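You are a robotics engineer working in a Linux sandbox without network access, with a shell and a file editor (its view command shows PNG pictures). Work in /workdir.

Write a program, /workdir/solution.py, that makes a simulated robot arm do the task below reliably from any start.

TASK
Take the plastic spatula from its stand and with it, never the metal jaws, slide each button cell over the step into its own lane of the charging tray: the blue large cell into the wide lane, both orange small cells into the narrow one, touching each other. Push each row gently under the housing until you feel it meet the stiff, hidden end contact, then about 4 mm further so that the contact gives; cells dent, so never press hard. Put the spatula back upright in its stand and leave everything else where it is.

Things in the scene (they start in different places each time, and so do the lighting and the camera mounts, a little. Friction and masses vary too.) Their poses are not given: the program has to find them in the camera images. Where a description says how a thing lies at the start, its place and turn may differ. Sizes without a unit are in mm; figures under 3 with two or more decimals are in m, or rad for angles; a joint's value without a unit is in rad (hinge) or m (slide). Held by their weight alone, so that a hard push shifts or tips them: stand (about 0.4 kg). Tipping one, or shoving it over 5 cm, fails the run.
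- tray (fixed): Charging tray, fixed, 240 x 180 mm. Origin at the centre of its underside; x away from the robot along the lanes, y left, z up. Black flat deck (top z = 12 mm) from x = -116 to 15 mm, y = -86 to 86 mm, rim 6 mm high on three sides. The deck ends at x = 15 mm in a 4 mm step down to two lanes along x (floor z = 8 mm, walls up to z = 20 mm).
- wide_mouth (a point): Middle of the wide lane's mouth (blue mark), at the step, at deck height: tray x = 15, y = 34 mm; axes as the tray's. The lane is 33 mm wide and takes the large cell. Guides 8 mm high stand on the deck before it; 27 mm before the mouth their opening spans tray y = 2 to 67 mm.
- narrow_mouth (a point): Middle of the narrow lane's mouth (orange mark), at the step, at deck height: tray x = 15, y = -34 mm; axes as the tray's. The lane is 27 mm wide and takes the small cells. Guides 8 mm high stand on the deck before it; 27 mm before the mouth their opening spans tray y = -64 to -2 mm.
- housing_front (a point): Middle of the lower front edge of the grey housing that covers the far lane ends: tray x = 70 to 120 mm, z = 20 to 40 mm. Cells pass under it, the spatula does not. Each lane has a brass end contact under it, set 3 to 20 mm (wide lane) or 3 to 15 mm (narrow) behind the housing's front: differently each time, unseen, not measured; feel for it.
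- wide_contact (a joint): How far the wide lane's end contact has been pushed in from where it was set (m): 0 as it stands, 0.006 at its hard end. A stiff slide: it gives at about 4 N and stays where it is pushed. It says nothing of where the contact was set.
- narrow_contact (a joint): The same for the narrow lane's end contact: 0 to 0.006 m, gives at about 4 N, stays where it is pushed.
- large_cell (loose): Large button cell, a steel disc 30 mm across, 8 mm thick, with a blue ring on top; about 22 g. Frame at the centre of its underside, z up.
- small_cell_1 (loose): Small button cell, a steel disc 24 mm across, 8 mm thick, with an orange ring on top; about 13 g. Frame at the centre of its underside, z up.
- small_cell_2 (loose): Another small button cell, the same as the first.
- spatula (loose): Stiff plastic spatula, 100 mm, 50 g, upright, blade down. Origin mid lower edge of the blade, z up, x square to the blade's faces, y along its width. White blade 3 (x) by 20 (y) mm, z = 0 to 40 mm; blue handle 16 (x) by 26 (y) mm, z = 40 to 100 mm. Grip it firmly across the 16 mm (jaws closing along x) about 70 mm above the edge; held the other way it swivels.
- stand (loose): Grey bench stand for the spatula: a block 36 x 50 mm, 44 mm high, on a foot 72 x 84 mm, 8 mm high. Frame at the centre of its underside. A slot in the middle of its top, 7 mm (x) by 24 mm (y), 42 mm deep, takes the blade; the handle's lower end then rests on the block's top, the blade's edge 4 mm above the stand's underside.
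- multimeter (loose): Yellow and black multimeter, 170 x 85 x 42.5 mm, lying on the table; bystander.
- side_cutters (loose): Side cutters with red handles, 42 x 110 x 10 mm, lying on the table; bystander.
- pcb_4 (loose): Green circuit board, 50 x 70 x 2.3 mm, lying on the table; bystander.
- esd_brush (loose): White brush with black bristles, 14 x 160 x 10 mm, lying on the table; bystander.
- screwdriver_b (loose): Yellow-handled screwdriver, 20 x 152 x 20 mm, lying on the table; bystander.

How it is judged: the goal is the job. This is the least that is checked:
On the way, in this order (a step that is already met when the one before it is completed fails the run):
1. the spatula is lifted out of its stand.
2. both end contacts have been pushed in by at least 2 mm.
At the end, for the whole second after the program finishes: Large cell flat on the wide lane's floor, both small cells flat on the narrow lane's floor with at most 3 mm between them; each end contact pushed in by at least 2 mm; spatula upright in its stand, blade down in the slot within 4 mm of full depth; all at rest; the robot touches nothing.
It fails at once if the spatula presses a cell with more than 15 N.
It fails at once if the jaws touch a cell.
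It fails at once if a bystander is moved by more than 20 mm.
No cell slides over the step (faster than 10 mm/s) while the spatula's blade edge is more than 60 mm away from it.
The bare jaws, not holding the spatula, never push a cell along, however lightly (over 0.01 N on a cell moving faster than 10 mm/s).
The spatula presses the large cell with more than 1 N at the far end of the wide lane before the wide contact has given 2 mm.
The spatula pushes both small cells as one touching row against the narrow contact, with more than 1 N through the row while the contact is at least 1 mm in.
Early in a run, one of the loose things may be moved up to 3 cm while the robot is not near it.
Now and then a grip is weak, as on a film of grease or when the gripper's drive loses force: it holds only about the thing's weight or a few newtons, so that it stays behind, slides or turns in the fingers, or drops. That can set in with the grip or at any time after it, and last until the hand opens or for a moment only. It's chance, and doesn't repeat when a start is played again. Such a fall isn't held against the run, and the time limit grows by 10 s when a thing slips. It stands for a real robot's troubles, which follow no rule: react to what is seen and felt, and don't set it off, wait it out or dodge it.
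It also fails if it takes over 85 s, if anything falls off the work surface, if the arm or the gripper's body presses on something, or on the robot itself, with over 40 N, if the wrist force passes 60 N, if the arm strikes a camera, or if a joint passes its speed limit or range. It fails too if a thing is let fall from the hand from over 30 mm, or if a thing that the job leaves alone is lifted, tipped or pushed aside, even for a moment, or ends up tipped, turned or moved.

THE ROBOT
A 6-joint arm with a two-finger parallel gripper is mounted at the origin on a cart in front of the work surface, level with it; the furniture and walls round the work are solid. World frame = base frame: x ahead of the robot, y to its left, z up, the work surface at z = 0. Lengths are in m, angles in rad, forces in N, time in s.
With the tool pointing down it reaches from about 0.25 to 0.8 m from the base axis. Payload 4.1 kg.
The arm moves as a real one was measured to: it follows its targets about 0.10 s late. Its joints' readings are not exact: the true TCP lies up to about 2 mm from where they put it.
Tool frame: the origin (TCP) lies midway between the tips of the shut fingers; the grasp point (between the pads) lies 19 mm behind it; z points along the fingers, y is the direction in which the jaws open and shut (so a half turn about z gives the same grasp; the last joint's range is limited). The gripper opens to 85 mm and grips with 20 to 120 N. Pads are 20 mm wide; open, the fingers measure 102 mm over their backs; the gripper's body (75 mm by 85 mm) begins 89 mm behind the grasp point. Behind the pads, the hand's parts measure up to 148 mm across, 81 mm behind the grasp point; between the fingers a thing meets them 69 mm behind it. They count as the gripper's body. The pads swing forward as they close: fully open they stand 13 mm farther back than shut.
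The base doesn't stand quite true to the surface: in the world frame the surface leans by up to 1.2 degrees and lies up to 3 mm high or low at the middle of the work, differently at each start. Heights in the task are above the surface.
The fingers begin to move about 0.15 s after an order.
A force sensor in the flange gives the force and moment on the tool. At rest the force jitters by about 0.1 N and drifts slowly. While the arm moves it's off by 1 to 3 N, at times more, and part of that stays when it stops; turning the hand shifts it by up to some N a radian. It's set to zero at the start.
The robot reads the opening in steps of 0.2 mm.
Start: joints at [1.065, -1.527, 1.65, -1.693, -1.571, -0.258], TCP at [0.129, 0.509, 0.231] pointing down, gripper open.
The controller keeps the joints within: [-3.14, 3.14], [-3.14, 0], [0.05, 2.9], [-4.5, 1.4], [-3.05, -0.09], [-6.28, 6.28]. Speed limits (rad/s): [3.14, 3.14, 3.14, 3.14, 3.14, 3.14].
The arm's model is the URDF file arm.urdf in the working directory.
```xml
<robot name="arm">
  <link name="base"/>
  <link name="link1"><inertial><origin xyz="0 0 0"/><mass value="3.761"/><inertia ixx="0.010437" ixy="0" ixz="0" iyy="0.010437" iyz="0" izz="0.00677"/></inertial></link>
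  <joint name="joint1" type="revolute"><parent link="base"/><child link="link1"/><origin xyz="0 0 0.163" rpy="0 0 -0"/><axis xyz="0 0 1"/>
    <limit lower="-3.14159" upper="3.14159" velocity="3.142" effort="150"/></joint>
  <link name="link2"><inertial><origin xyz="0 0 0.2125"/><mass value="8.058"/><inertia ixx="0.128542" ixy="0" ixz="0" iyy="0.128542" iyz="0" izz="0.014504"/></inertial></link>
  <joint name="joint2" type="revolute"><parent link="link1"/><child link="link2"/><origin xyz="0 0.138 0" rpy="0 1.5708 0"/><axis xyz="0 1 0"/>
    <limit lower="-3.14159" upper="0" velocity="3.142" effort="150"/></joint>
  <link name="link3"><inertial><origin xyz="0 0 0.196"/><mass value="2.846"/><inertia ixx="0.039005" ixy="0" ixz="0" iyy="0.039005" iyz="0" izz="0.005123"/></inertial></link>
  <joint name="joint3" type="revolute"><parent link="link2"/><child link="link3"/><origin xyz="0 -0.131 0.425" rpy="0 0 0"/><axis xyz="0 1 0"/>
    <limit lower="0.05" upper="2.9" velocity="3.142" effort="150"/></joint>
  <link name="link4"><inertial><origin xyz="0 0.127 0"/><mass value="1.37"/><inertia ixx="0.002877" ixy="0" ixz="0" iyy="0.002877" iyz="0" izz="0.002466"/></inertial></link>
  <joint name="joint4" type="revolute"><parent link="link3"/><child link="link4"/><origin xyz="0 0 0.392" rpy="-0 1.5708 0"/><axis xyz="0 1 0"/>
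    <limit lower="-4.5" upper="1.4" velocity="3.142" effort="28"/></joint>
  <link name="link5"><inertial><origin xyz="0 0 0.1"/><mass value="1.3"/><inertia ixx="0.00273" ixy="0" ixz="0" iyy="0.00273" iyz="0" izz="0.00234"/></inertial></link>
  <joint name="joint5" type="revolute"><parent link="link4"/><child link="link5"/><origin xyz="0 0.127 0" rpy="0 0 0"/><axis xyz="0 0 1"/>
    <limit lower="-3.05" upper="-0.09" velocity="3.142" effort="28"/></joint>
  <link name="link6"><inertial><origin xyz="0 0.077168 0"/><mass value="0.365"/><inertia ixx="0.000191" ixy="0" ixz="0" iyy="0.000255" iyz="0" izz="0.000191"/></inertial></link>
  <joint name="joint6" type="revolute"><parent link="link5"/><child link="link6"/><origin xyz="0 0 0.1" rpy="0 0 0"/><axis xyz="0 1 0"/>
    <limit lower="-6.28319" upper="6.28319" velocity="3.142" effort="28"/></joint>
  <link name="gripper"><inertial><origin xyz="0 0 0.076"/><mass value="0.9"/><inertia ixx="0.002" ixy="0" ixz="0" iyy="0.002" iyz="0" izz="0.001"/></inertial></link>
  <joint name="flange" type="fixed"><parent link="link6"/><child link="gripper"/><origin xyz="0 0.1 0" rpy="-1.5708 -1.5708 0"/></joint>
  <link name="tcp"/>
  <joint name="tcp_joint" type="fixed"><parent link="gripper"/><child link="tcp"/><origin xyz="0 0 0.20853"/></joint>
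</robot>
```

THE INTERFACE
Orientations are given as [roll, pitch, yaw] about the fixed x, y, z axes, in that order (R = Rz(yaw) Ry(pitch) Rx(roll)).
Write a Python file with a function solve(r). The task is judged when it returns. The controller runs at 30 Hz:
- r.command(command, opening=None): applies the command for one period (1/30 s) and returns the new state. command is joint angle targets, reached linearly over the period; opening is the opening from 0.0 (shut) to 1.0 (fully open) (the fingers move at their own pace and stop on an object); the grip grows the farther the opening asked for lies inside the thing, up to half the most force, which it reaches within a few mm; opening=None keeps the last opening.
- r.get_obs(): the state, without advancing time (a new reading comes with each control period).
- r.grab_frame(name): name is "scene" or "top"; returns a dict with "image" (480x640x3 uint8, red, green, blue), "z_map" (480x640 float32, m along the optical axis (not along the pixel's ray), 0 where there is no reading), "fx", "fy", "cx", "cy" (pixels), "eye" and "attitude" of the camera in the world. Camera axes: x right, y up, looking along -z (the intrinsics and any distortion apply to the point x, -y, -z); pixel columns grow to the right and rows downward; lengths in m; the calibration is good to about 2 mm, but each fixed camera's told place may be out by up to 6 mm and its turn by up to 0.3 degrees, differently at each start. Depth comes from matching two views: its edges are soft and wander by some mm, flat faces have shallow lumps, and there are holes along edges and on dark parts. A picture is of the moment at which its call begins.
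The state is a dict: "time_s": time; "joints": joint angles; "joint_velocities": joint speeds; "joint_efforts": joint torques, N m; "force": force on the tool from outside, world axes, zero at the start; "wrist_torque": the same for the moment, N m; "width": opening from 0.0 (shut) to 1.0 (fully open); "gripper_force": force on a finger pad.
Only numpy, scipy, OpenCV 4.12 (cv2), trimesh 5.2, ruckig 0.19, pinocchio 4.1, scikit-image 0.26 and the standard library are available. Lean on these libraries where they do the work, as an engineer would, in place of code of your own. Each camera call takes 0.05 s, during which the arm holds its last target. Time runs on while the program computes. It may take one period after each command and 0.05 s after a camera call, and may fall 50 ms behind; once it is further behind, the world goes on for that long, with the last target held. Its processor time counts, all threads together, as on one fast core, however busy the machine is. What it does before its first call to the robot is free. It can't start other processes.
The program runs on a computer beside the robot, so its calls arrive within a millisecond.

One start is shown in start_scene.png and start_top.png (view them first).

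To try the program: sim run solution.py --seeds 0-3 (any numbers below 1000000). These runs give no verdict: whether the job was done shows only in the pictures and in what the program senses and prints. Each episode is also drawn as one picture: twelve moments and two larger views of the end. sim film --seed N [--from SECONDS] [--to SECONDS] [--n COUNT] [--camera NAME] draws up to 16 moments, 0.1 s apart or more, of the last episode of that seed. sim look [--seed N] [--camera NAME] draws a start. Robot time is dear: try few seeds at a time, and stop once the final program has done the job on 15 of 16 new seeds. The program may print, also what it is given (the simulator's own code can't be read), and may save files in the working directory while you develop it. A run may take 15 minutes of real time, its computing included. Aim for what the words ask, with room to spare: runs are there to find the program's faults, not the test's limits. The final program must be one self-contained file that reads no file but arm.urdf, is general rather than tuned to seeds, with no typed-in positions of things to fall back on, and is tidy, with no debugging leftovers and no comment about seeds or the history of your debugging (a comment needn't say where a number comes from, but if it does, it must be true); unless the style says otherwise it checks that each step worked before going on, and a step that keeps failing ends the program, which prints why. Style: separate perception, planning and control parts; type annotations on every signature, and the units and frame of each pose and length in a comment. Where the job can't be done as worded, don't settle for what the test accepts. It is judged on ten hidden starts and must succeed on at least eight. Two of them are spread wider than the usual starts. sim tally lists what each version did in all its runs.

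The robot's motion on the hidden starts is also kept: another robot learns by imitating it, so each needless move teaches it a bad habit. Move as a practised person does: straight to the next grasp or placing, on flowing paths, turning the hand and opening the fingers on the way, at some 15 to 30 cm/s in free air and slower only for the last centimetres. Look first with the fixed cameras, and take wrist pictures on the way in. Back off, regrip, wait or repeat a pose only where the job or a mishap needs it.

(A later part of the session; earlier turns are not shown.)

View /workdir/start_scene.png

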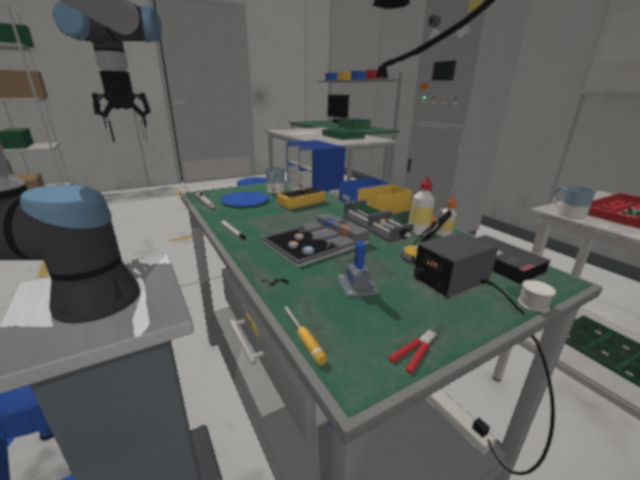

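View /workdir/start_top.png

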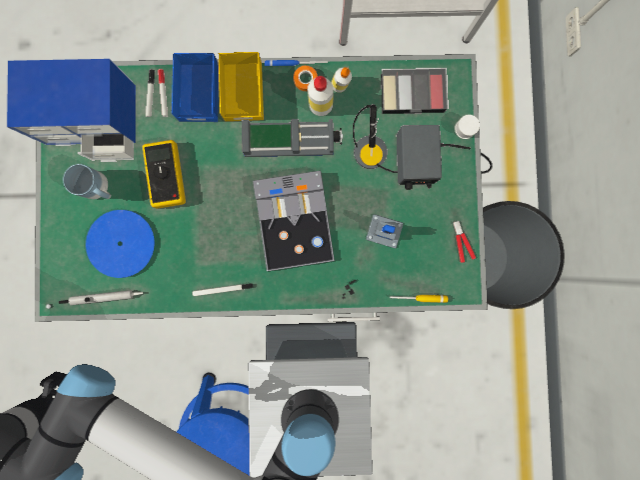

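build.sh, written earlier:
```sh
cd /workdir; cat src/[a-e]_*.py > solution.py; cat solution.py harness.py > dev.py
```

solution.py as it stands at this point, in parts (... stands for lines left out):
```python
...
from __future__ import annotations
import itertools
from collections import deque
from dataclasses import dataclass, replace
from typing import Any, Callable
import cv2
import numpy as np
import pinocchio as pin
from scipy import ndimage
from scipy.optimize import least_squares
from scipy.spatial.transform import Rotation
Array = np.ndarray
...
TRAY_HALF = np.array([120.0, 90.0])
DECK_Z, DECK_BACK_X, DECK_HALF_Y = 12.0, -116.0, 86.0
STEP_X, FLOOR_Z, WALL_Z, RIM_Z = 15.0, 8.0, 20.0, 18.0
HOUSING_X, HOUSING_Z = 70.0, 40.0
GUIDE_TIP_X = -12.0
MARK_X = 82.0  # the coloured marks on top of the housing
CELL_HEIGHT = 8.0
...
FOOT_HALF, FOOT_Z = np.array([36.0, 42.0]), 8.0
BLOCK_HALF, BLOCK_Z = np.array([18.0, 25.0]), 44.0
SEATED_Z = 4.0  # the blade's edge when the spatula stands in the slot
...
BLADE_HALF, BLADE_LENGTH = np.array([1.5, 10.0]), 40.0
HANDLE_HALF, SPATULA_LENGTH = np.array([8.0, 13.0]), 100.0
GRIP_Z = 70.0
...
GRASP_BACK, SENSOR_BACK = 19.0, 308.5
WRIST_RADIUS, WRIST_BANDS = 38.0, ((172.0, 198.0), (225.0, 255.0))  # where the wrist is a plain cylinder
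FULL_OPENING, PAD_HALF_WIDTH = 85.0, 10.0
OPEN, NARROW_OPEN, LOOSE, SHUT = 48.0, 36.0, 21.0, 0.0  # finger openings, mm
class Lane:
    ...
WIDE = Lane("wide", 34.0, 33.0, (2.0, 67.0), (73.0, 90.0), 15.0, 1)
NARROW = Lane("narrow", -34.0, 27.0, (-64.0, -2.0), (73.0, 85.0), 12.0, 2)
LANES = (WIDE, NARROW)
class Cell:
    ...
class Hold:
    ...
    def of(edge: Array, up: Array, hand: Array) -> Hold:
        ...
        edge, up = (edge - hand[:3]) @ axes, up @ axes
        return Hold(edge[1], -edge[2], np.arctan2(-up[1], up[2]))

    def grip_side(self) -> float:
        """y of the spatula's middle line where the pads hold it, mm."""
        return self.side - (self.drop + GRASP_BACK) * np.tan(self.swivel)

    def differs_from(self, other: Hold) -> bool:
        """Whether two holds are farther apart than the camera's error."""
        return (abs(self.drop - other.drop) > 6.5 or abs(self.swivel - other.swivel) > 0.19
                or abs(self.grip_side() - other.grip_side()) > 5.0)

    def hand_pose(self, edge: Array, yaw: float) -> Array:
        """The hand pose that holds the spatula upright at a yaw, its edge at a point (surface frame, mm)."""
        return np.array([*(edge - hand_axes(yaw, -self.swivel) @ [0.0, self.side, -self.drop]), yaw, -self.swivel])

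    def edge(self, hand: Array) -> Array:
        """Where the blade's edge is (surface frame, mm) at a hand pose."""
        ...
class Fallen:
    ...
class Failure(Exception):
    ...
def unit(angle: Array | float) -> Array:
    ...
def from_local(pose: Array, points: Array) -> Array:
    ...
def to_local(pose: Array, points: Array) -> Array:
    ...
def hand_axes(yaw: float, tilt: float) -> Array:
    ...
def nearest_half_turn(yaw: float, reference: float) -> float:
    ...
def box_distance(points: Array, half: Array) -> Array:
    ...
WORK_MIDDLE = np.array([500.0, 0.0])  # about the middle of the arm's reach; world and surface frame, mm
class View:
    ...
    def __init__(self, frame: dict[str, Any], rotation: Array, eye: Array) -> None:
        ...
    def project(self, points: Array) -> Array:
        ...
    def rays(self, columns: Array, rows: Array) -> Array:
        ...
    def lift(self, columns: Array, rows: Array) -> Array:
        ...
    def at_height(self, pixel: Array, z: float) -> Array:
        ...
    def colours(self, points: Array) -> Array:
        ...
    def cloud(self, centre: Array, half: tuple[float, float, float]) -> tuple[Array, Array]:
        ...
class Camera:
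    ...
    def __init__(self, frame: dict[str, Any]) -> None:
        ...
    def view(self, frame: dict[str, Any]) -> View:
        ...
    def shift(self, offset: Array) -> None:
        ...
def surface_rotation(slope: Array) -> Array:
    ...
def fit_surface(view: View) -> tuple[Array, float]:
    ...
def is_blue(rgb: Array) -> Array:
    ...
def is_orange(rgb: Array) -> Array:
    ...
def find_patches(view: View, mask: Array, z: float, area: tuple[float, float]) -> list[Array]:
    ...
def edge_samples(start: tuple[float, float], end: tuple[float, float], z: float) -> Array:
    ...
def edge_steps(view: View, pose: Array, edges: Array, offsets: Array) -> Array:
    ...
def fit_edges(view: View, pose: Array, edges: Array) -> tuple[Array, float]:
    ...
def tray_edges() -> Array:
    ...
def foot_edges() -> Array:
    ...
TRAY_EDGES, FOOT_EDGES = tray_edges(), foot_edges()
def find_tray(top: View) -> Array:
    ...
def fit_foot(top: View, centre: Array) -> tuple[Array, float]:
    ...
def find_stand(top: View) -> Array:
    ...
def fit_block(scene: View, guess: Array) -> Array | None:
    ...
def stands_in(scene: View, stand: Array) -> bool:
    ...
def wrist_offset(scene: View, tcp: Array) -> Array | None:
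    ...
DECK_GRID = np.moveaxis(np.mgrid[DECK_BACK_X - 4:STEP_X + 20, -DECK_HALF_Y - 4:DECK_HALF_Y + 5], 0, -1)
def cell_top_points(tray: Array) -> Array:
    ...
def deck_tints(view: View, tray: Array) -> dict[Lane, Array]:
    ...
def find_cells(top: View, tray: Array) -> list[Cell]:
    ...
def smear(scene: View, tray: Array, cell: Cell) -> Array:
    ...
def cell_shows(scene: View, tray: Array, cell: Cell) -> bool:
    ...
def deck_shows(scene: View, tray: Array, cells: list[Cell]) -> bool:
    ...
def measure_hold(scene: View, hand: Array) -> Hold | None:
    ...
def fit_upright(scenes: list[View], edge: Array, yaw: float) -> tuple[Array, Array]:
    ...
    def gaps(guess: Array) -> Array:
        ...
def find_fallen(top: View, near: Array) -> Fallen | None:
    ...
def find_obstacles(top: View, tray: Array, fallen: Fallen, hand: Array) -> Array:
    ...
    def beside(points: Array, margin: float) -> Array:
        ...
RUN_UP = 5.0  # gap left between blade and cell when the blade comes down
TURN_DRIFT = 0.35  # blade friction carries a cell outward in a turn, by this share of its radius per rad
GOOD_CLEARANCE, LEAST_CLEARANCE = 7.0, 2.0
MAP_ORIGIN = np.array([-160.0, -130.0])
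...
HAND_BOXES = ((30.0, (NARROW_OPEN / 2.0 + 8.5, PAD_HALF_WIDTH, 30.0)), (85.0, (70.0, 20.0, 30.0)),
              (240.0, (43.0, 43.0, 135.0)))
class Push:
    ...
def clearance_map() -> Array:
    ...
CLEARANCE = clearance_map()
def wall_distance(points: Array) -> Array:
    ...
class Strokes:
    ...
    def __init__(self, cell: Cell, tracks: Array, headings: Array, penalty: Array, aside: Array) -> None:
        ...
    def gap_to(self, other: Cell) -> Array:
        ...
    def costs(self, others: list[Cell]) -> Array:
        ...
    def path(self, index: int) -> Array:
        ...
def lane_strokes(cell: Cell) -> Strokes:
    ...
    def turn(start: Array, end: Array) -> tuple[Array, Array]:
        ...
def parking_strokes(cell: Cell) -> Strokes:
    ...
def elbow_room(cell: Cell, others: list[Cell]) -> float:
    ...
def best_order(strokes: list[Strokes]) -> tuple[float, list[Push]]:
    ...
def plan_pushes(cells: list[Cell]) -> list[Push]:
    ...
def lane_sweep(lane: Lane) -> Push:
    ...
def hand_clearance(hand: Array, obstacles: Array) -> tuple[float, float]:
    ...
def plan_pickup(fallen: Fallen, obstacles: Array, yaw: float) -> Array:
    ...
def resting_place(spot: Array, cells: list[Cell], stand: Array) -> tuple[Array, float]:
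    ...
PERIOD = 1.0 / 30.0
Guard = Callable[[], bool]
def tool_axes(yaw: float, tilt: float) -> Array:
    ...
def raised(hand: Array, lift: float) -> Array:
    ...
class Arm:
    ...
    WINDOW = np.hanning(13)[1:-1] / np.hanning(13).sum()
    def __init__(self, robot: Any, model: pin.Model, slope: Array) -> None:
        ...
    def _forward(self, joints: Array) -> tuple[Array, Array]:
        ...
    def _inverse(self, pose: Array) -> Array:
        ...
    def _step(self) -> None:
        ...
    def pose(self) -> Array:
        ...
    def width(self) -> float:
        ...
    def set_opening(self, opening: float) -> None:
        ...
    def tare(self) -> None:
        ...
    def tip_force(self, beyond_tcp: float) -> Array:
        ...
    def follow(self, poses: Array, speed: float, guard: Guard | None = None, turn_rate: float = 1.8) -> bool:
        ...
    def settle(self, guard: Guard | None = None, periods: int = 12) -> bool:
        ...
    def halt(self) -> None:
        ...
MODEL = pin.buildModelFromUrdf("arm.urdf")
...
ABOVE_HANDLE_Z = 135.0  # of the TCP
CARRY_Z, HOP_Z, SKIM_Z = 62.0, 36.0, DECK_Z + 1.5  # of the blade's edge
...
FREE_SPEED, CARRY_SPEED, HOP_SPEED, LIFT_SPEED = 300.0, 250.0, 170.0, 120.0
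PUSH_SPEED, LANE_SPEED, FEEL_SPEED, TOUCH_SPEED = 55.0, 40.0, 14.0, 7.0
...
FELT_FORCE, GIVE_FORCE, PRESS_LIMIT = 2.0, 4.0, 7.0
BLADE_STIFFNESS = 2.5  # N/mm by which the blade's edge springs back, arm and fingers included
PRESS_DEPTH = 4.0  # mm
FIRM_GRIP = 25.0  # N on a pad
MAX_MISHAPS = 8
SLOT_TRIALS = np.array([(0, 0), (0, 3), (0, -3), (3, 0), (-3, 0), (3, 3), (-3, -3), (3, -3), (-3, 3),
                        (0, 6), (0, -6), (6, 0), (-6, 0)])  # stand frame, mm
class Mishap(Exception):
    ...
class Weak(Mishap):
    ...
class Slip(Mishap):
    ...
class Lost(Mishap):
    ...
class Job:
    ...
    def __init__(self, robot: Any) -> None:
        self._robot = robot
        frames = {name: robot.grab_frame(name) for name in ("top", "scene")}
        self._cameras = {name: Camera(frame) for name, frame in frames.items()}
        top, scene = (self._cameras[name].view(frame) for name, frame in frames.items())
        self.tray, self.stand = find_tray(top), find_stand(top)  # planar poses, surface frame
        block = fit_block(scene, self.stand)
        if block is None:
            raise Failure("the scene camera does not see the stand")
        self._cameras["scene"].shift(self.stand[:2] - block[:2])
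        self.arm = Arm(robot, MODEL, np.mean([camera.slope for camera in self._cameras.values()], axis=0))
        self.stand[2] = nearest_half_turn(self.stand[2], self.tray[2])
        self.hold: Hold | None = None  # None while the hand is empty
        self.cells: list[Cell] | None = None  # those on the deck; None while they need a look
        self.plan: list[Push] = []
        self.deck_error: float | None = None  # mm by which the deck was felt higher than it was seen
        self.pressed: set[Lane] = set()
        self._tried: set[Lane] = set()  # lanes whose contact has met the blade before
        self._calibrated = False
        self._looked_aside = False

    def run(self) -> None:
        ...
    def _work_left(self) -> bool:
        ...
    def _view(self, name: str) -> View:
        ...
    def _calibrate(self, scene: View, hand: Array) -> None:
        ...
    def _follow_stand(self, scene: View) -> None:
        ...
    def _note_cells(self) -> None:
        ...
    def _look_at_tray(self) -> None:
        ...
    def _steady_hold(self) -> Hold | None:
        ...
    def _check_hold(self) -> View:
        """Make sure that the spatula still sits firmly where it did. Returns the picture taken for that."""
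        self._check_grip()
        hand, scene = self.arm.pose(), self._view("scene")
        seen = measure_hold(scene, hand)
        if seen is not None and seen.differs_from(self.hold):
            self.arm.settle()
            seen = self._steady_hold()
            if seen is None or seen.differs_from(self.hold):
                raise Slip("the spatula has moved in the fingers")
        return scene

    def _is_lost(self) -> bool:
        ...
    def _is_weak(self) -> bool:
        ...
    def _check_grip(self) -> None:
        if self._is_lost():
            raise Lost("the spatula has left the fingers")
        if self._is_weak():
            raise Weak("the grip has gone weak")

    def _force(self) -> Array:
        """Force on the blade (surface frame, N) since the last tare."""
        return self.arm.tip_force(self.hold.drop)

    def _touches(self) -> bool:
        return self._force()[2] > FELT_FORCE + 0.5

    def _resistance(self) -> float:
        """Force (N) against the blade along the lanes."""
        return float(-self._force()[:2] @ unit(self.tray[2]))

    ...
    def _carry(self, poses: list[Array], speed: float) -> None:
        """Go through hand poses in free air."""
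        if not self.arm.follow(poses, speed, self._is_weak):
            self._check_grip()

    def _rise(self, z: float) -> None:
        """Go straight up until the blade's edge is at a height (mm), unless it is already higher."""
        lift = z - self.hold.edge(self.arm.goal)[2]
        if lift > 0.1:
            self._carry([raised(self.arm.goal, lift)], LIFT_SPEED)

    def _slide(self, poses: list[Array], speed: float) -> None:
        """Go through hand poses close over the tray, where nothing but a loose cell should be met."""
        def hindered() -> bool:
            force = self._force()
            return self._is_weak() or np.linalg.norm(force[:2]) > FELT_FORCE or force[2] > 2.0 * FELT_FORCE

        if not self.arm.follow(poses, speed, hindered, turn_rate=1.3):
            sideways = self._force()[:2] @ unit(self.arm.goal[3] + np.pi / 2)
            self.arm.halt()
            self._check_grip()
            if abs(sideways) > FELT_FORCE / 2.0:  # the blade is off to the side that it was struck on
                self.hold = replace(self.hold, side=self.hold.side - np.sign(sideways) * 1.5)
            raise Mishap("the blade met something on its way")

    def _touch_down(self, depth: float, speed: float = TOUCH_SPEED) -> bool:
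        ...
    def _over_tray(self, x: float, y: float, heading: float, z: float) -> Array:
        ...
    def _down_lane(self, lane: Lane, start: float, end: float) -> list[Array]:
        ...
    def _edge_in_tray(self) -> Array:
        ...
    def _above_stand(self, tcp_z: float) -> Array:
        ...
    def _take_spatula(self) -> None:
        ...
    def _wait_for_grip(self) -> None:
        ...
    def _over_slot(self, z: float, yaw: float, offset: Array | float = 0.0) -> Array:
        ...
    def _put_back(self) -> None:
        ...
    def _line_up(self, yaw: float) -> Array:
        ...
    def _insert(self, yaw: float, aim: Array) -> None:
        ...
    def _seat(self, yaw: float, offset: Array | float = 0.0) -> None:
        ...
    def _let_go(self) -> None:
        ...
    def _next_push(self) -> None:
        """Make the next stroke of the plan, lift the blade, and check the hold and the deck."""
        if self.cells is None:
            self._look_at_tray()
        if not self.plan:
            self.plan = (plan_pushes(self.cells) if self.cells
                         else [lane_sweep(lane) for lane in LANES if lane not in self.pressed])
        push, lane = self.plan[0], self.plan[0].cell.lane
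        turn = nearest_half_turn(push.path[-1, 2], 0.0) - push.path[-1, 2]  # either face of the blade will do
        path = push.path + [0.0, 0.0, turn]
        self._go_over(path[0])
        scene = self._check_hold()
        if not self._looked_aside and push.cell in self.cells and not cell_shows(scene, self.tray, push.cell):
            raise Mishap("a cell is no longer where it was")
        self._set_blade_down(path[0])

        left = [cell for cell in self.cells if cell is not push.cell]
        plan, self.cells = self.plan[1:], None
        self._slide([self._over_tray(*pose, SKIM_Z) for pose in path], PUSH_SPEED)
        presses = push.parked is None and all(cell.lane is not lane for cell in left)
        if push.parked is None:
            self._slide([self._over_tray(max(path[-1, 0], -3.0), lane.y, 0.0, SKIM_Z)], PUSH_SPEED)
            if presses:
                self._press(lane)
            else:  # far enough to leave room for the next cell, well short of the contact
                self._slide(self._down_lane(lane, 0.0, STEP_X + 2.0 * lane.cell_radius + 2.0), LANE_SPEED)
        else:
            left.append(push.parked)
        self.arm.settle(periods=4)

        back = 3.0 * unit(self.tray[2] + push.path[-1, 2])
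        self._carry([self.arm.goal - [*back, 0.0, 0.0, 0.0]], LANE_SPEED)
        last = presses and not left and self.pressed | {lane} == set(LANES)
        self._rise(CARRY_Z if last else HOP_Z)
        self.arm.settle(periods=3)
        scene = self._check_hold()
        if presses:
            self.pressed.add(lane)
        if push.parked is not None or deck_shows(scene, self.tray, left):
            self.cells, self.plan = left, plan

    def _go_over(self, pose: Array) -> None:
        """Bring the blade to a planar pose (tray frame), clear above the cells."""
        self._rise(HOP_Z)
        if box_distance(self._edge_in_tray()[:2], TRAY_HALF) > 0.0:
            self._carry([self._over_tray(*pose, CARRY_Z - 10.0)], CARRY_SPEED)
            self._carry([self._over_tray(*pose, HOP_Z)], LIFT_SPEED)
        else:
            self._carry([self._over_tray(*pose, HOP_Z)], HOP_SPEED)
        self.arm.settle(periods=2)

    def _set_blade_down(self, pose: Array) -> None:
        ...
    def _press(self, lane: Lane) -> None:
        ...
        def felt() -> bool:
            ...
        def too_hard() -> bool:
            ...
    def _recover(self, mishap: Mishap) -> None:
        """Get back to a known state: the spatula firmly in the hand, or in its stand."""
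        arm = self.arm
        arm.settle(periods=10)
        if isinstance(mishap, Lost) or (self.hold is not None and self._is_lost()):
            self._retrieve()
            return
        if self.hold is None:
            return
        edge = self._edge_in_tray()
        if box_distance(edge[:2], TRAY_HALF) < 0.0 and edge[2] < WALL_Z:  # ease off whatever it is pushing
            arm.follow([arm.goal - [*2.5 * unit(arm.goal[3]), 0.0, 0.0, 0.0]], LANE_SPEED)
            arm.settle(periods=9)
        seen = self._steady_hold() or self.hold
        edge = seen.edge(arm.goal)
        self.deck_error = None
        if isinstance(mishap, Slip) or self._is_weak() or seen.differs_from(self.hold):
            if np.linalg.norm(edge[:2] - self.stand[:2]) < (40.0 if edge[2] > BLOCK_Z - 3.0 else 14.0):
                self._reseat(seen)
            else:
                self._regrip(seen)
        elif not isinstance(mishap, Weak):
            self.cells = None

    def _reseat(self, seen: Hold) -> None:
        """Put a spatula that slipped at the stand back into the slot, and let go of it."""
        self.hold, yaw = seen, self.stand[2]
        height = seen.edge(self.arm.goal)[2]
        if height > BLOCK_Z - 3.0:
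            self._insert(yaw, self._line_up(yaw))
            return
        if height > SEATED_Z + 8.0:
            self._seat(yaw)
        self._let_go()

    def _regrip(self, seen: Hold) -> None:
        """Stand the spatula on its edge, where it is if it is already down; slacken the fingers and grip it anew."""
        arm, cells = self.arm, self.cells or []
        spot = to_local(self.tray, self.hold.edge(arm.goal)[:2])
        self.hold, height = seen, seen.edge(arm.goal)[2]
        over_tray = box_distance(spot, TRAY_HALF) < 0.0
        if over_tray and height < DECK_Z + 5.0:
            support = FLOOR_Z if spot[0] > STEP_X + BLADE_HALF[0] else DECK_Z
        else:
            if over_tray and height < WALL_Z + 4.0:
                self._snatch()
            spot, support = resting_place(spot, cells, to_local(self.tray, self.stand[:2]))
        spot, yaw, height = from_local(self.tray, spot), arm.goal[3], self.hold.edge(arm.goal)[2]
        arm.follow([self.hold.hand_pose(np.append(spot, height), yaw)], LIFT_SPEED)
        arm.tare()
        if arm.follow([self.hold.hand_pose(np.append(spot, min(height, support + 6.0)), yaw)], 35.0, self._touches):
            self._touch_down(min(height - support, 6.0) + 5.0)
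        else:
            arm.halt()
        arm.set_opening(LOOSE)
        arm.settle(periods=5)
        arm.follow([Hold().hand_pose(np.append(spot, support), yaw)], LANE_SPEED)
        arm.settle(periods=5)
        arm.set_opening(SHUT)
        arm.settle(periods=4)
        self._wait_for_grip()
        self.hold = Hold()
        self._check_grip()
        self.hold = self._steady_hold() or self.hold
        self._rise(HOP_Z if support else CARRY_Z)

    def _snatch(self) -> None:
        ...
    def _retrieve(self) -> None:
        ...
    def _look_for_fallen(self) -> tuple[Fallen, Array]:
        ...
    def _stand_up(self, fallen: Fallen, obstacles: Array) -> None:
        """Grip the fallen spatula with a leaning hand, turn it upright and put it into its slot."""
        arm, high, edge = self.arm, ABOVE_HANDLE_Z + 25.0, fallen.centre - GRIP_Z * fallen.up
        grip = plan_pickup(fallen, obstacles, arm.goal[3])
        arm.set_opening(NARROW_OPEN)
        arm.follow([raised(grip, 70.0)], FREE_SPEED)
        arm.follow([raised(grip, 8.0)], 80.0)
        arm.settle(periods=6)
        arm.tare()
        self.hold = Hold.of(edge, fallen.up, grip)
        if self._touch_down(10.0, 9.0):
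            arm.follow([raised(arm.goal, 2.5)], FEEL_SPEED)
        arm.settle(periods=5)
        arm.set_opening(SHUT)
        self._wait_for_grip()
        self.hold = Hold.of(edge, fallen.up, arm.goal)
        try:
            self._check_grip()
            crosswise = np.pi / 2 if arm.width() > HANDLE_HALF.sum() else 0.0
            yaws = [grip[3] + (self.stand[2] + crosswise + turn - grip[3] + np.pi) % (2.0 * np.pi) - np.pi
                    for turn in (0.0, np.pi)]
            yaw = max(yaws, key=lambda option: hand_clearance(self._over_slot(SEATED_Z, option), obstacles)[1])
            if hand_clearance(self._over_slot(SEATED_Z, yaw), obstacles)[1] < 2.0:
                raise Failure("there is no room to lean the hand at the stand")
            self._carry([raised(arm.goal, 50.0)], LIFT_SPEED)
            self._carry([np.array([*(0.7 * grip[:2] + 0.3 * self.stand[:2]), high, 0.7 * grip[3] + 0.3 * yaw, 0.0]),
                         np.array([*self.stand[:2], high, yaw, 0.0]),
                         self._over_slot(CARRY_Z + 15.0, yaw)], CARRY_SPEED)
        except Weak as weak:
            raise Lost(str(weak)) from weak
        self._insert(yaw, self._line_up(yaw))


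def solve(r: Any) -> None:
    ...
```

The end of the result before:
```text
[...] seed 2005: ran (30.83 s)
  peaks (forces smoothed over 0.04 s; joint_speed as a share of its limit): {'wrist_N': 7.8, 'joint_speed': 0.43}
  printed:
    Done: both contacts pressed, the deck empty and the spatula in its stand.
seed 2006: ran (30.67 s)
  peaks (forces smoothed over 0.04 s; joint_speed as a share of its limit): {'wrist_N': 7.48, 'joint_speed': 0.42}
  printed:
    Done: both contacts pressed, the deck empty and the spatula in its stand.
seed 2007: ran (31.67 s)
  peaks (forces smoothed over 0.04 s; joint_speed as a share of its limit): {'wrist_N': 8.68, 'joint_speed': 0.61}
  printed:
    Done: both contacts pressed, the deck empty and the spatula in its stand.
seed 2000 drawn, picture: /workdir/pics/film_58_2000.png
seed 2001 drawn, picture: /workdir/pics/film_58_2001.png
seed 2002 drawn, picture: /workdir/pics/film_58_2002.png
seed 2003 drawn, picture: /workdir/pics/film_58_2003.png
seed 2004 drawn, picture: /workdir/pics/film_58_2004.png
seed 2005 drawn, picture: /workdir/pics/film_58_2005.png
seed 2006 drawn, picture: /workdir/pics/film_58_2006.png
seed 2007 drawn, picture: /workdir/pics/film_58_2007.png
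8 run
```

```bash
cd /workdir; sim film --seed 2001 --from 4.2 --to 10.6 --n 16 --camera scene
```

View /workdir/pics/film_58_2001.png

```text
picture: /workdir/pics/part_3_2001.png
```

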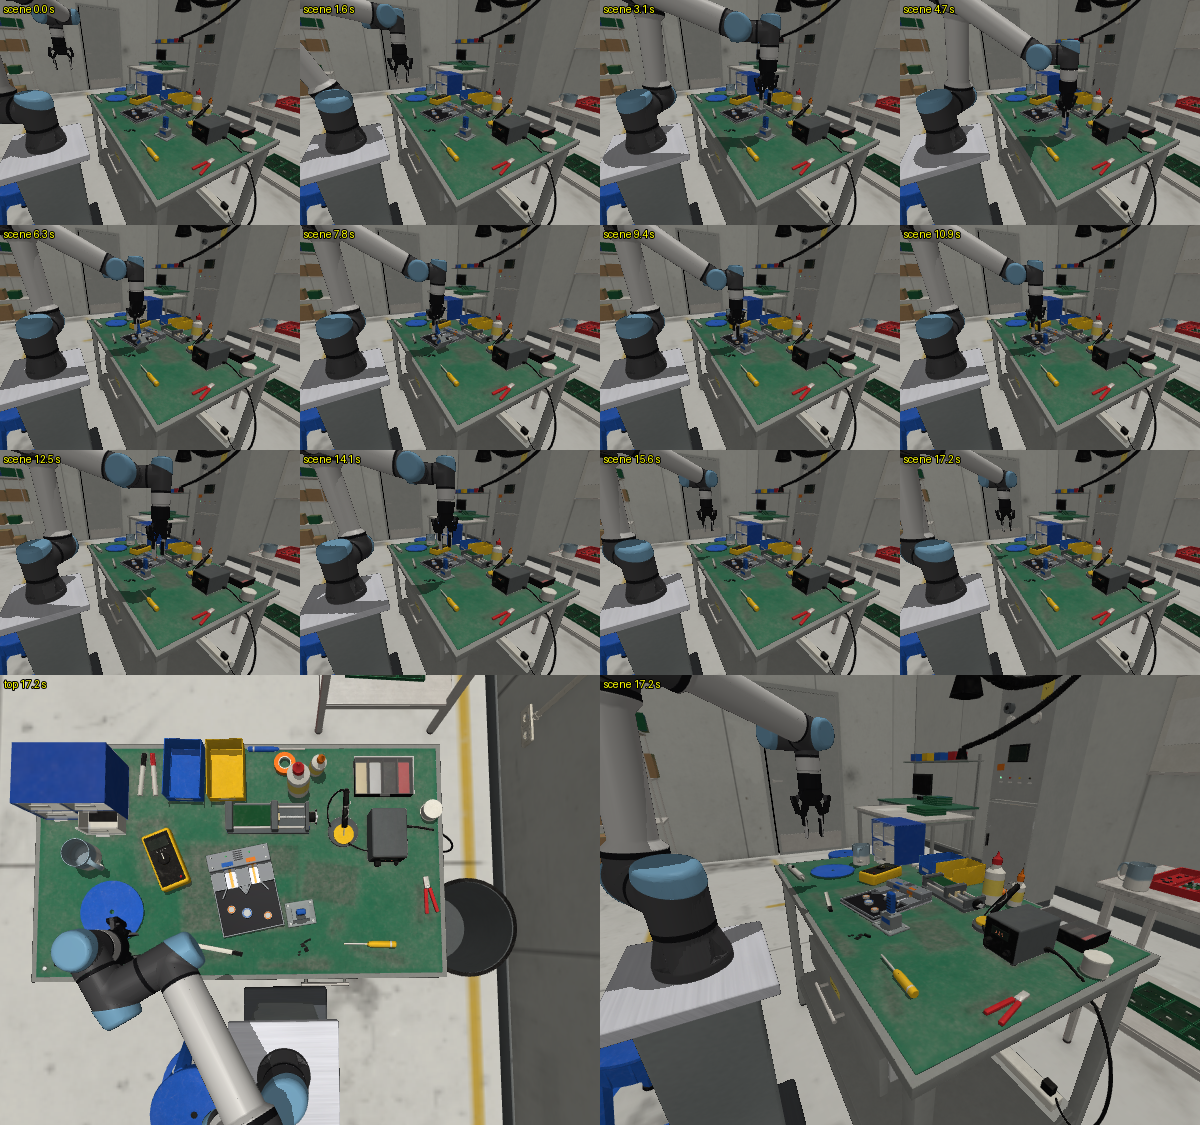

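```bash
cd /workdir; python - <<'E'
def rep(a,b):
    global s
    assert s.count(a)==1,(s.count(a),a); s=s.replace(a,b)
p='src/a_head.py';s=open(p).read()
a=s.index("    def differs_from");b=s.index("    def hand_pose")
s=s[:a]+'''    def differs_from(self, other: Hold, tolerance: float = 1.0) -> bool:
        """Whether two holds are farther apart than a multiple of the error of a single picture."""
        return max(abs(self.drop - other.drop) / 6.5, abs(self.swivel - other.swivel) / 0.19,
                   abs(self.grip_side() - other.grip_side()) / 5.0) > tolerance

'''+s[b:]
open(p,'w').write(s)
p='src/e_job.py';s=open(p).read()
rep('''        self._check_grip()
        self._rise(CARRY_Z)
        arm.settle(periods=3)
        self._check_hold()
''','''        self._check_grip()
        self._lift_clear(CARRY_Z)
''')
rep('''        self._rise(CARRY_Z if last else HOP_Z)
        self.arm.settle(periods=3)
        scene = self._check_hold()
''','''        scene = self._lift_clear(CARRY_Z if last else HOP_Z)
''')
rep('''    def _slide(self''','''    def _lift_clear(self, z: float) -> View:
        """Raise the blade's edge to a height (mm) and see that the spatula came along. Returns the picture taken."""
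        self._rise(z)
        self.arm.settle(periods=3)
        return self._check_hold()

    def _slide(self''')
rep('''clear above the cells."""
        self._rise(HOP_Z)
''','''clear above the cells."""
''')
rep('''"""Get back to a known state: the spatula firmly in the hand, or in its stand."""''','''"""Get back to a known state: the spatula in its stand, or firmly in the hand and lifted clear."""''')
a=s.index("        self.deck_error = None\n        if isinstance(mishap, Slip)");b=s.index("    def _reseat")
s=s[:a]+'''        self.deck_error = None
        hindered = not isinstance(mishap, (Weak, Slip))
        self._hindrances += hindered
        again = hindered and self._hindrances % 2 == 0  # a look alone did not help last time
        if isinstance(mishap, Slip) or self._is_weak() or seen.differs_from(self.hold, 0.65) or again:
            if np.linalg.norm(edge[:2] - self.stand[:2]) < (40.0 if edge[2] > BLOCK_Z - 3.0 else 14.0):
                self._reseat(seen)
                return
            self._regrip(seen)
        if hindered:
            self.cells = None
        self._lift_clear(HOP_Z if box_distance(self._edge_in_tray()[:2], TRAY_HALF) < 0.0 else CARRY_Z)

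'''+s[b:]
rep("        self._rise(HOP_Z if support else CARRY_Z)\n","")
rep("        self._looked_aside = False\n","        self._looked_aside = False\n        self._hindrances = 0\n")
a=s.index("        try:\n            self._check_grip()\n            crosswise");b=s.index("        self._insert(yaw, self._line_up(yaw))\n\n\ndef solve")
s=s[:a]+'''        if self._is_weak():
            raise Lost("the fallen spatula was not gripped")
        crosswise = np.pi / 2 if arm.width() > HANDLE_HALF.sum() else 0.0
        yaws = [grip[3] + (self.stand[2] + crosswise + turn - grip[3] + np.pi) % (2.0 * np.pi) - np.pi
                for turn in (0.0, np.pi)]
        room, yaw = max((hand_clearance(self._over_slot(SEATED_Z, option), obstacles)[1], option) for option in yaws)
        if room < 2.0:
            raise Failure("there is no room to lean the hand at the stand")
        way = [raised(arm.goal, 50.0),
               np.array([*(0.7 * grip[:2] + 0.3 * self.stand[:2]), high, 0.7 * grip[3] + 0.3 * yaw, 0.0]),
               np.array([*self.stand[:2], high, yaw, 0.0]), self._over_slot(CARRY_Z + 15.0, yaw)]
        if not arm.follow(way, HOP_SPEED, self._is_lost):
            raise Lost("the spatula fell again")
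'''+s[b:]
open(p,'w').write(s)
E
sh build.sh; awk 'length>120{print FNR}' solution.py
cat > fault.txt <<'E'
{39671:(4.25,.25,15.7,False),41842:(4.45,.2,15.7,False),37743:(5.9,.03,16.15,True),37026:(25.8,.5,19,True),41407:(12.3,.2,15.7,False),37314:(26.3,.2,15.7,False)}
E
sim run dev.py --seeds 0-5
```

```text
seed 0: ran (32.08 s)
  peaks (forces smoothed over 0.04 s; joint_speed as a share of its limit): {'wrist_N': 7.48, 'joint_speed': 0.43}
  printed:
    tray [535.1 192.2 -12.6] stand [ 489.1 -143.3    7.6] cells [-51.3  45.9] [-58.4   2.5] [-81.5 -46.6]
    FAULT (4.25, 0.25, 15.7, False)
    4.4 s: the grip has gone weak
    DONE
    stand moved [0. 0. 0.] cells moved [0. 0. 0.]
    [{'lat': 0.4, 'z': 1.0, 'touch': 0}, 'wide: gives at 56.3 by 4.3 Fmax 4.3', 'narrow: gives at 36.3 by 4.1 Fmax 4.4'] deck -0.8408104076484619 min grip 61.12782597541809
    5s:1/50/-0 5s:0/48/-2 5s:1/48/-1 5s:1/50/1 7s:0/49/5 14s:-3/52/2 15s:-1/52/1 19s:-1/52/3 20s:-0/48/3 26s:-2/55/3 27s:0/51/1
    d3/39671.pkl
seed 1: ran (33.05 s)
  peaks (forces smoothed over 0.04 s; joint_speed as a share of its limit): {'wrist_N': 7.2, 'joint_speed': 0.56}
  printed:
    tray [498.7 137.4  11.3] stand [ 446.3 -229.    -0.7] cells [-79.8 -45.7] [-50.8  -1. ] [-53.4  51.6]
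    FAULT (4.45, 0.2, 15.7, False)
    4.7 s: the grip has gone weak
    DONE
    stand moved [0. 0. 0.] cells moved [0. 0. 0.]
    [{'lat': 0.4, 'z': 1.3, 'touch': 0}, 'wide: gives at 48.0 by 4.2 Fmax 4.3', 'narrow: gives at 29.9 by 4.2 Fmax 4.3'] deck -1.2262699080518047 min grip 60.731295347213745
    5s:0/51/0 5s:0/50/2 5s:0/50/0 6s:0/50/1 7s:-2/49/1 12s:0/50/3 13s:- 20s:0/49/3 20s:-3/48/1 26s:-1/48/3 28s:0/50/1
    d3/41842.pkl
seed 2: ran (35.73 s)
  peaks (forces smoothed over 0.04 s; joint_speed as a share of its limit): {'wrist_N': 9.43, 'joint_speed': 0.4}
  printed:
    tray [505.  107.  -10.6] stand [ 454.9 -202.2   17.9] cells [-60.3  46.8] [-73.2  -5.8] [-48.  -42.7]
    FAULT (5.9, 0.03, 16.15, True)
    6.1 s: the grip has gone weak
    DONE
    stand moved [ 0. -0.  0.] cells moved [0. 0. 0.]
    [{'lat': 0.3, 'z': 1.8, 'touch': 0}, 'wide: gives at 52.5 by 4.1 Fmax 4.2', 'narrow: gives at 33.6 by 4.3 Fmax 4.2'] deck 0.9822103886900067 min grip 0.0
    5s:1/48/-1 6s:-0/51/0 6s:0/52/-1 6s:1/50/-2 10s:-2/50/-0 10s:-1/50/-1 10s:-1/50/1 11s:-2/49/-0 12s:-1/51/-0 18s:-0/52/-2 19s:-1/50/2 22s:-2/48/-3 23s:-1/51/3 29s:-0/51/-1 30s:1/50/-0
    d3/37743.pkl
seed 3: ran (46.82 s, 0.17 s of it while the program computed)
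  peaks (forces smoothed over 0.04 s; joint_speed as a share of its limit): {'wrist_N': 11.88, 'joint_speed': 0.62}
  printed:
    tray [468.5 146.    1.9] stand [ 432.  -187.    -9.2] cells [-53.6 -46.7] [-45.3  49.7] [-62.7  -4.4]
    FAULT (25.8, 0.5, 19, True)
    26.0 s: the grip has gone weak
    31.5 s: the spatula has left the fingers
    DONE
    stand moved [0. 0. 0.] cells moved [0. 0. 0.]
    [{'lat': 0.4, 'z': 1.5, 'touch': 0}, 'narrow: gives at 31.2 by 4.1 Fmax 4.3', 'wide: gives at 45.1 by 4.0 Fmax 4.2'] deck None min grip 0.0
    5s:1/50/0 7s:-1/53/4 11s:-0/52/-0 12s:-1/50/4 18s:0/56/-3 19s:- 25s:-1/52/2 26s:- 26s:- 26s:-
    d3/37026.pkl
seed 4: ran (38.6 s)
  peaks (forces smoothed over 0.04 s; joint_speed as a share of its limit): {'wrist_N': 8.75, 'joint_speed': 0.42}
  printed:
    tray [536.5 174.3 -11. ] stand [ 494.  -131.9    7.3] cells [-65.3  47.2] [-51.9  -4.1] [-79.4 -46.5]
    FAULT (12.3, 0.2, 15.7, False)
    12.5 s: the grip has gone weak
    DONE
    stand moved [-0.  0.  0.] cells moved [0. 0. 0.]
    [{'lat': 0.4, 'z': 1.4, 'touch': 0}, 'narrow: gives at 29.4 by 4.1 Fmax 4.2', 'wide: gives at 55.2 by 4.1 Fmax 4.3'] deck -0.03959697216416913 min grip 7.365122884511948
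    5s:0/51/1 7s:-3/50/3 13s:-1/52/4 13s:-1/52/1 13s:-1/53/-2 14s:-1/52/-3 16s:-0/53/-4 21s:-1/50/3 22s:-1/51/-3 27s:-0/51/5 27s:-1/51/-0 32s:-0/54/-6 34s:0/50/-1
    d3/41407.pkl
seed 5: ran (30.57 s)
  peaks (forces smoothed over 0.04 s; joint_speed as a share of its limit): {'wrist_N': 7.84, 'joint_speed': 0.59}
  printed:
    tray [539.9 158.1  -5.7] stand [ 463.7 -205.3   17.1] cells [-65.5  -5.6] [-43.1  47.4] [-48.3 -47.6]
    FAULT (26.3, 0.2, 15.7, False)
    DONE
    stand moved [0. 0. 0.] cells moved [0. 0. 0.]
    [{'lat': 0.6, 'z': 1.4, 'touch': 0}, 'wide: gives at 43.3 by 4.1 Fmax 4.4', 'narrow: gives at 29.4 by 4.2 Fmax 4.3'] deck 0.6063138278234135 min grip 7.072908729314804
    5s:0/52/3 7s:1/50/2 13s:-2/51/-1 14s:-3/51/-7 19s:-2/52/0 19s:-2/51/3 24s:-2/53/0 26s:0/51/2
    d3/37314.pkl
seed 0 drawn, picture: /workdir/pics/film_64_0.png
seed 1 drawn, picture: /workdir/pics/film_64_1.png
seed 2 drawn, picture: /workdir/pics/film_64_2.png
seed 3 drawn, picture: /workdir/pics/film_64_3.png
seed 4 drawn, picture: /workdir/pics/film_64_4.png
seed 5 drawn, picture: /workdir/pics/film_64_5.png
6 run
```

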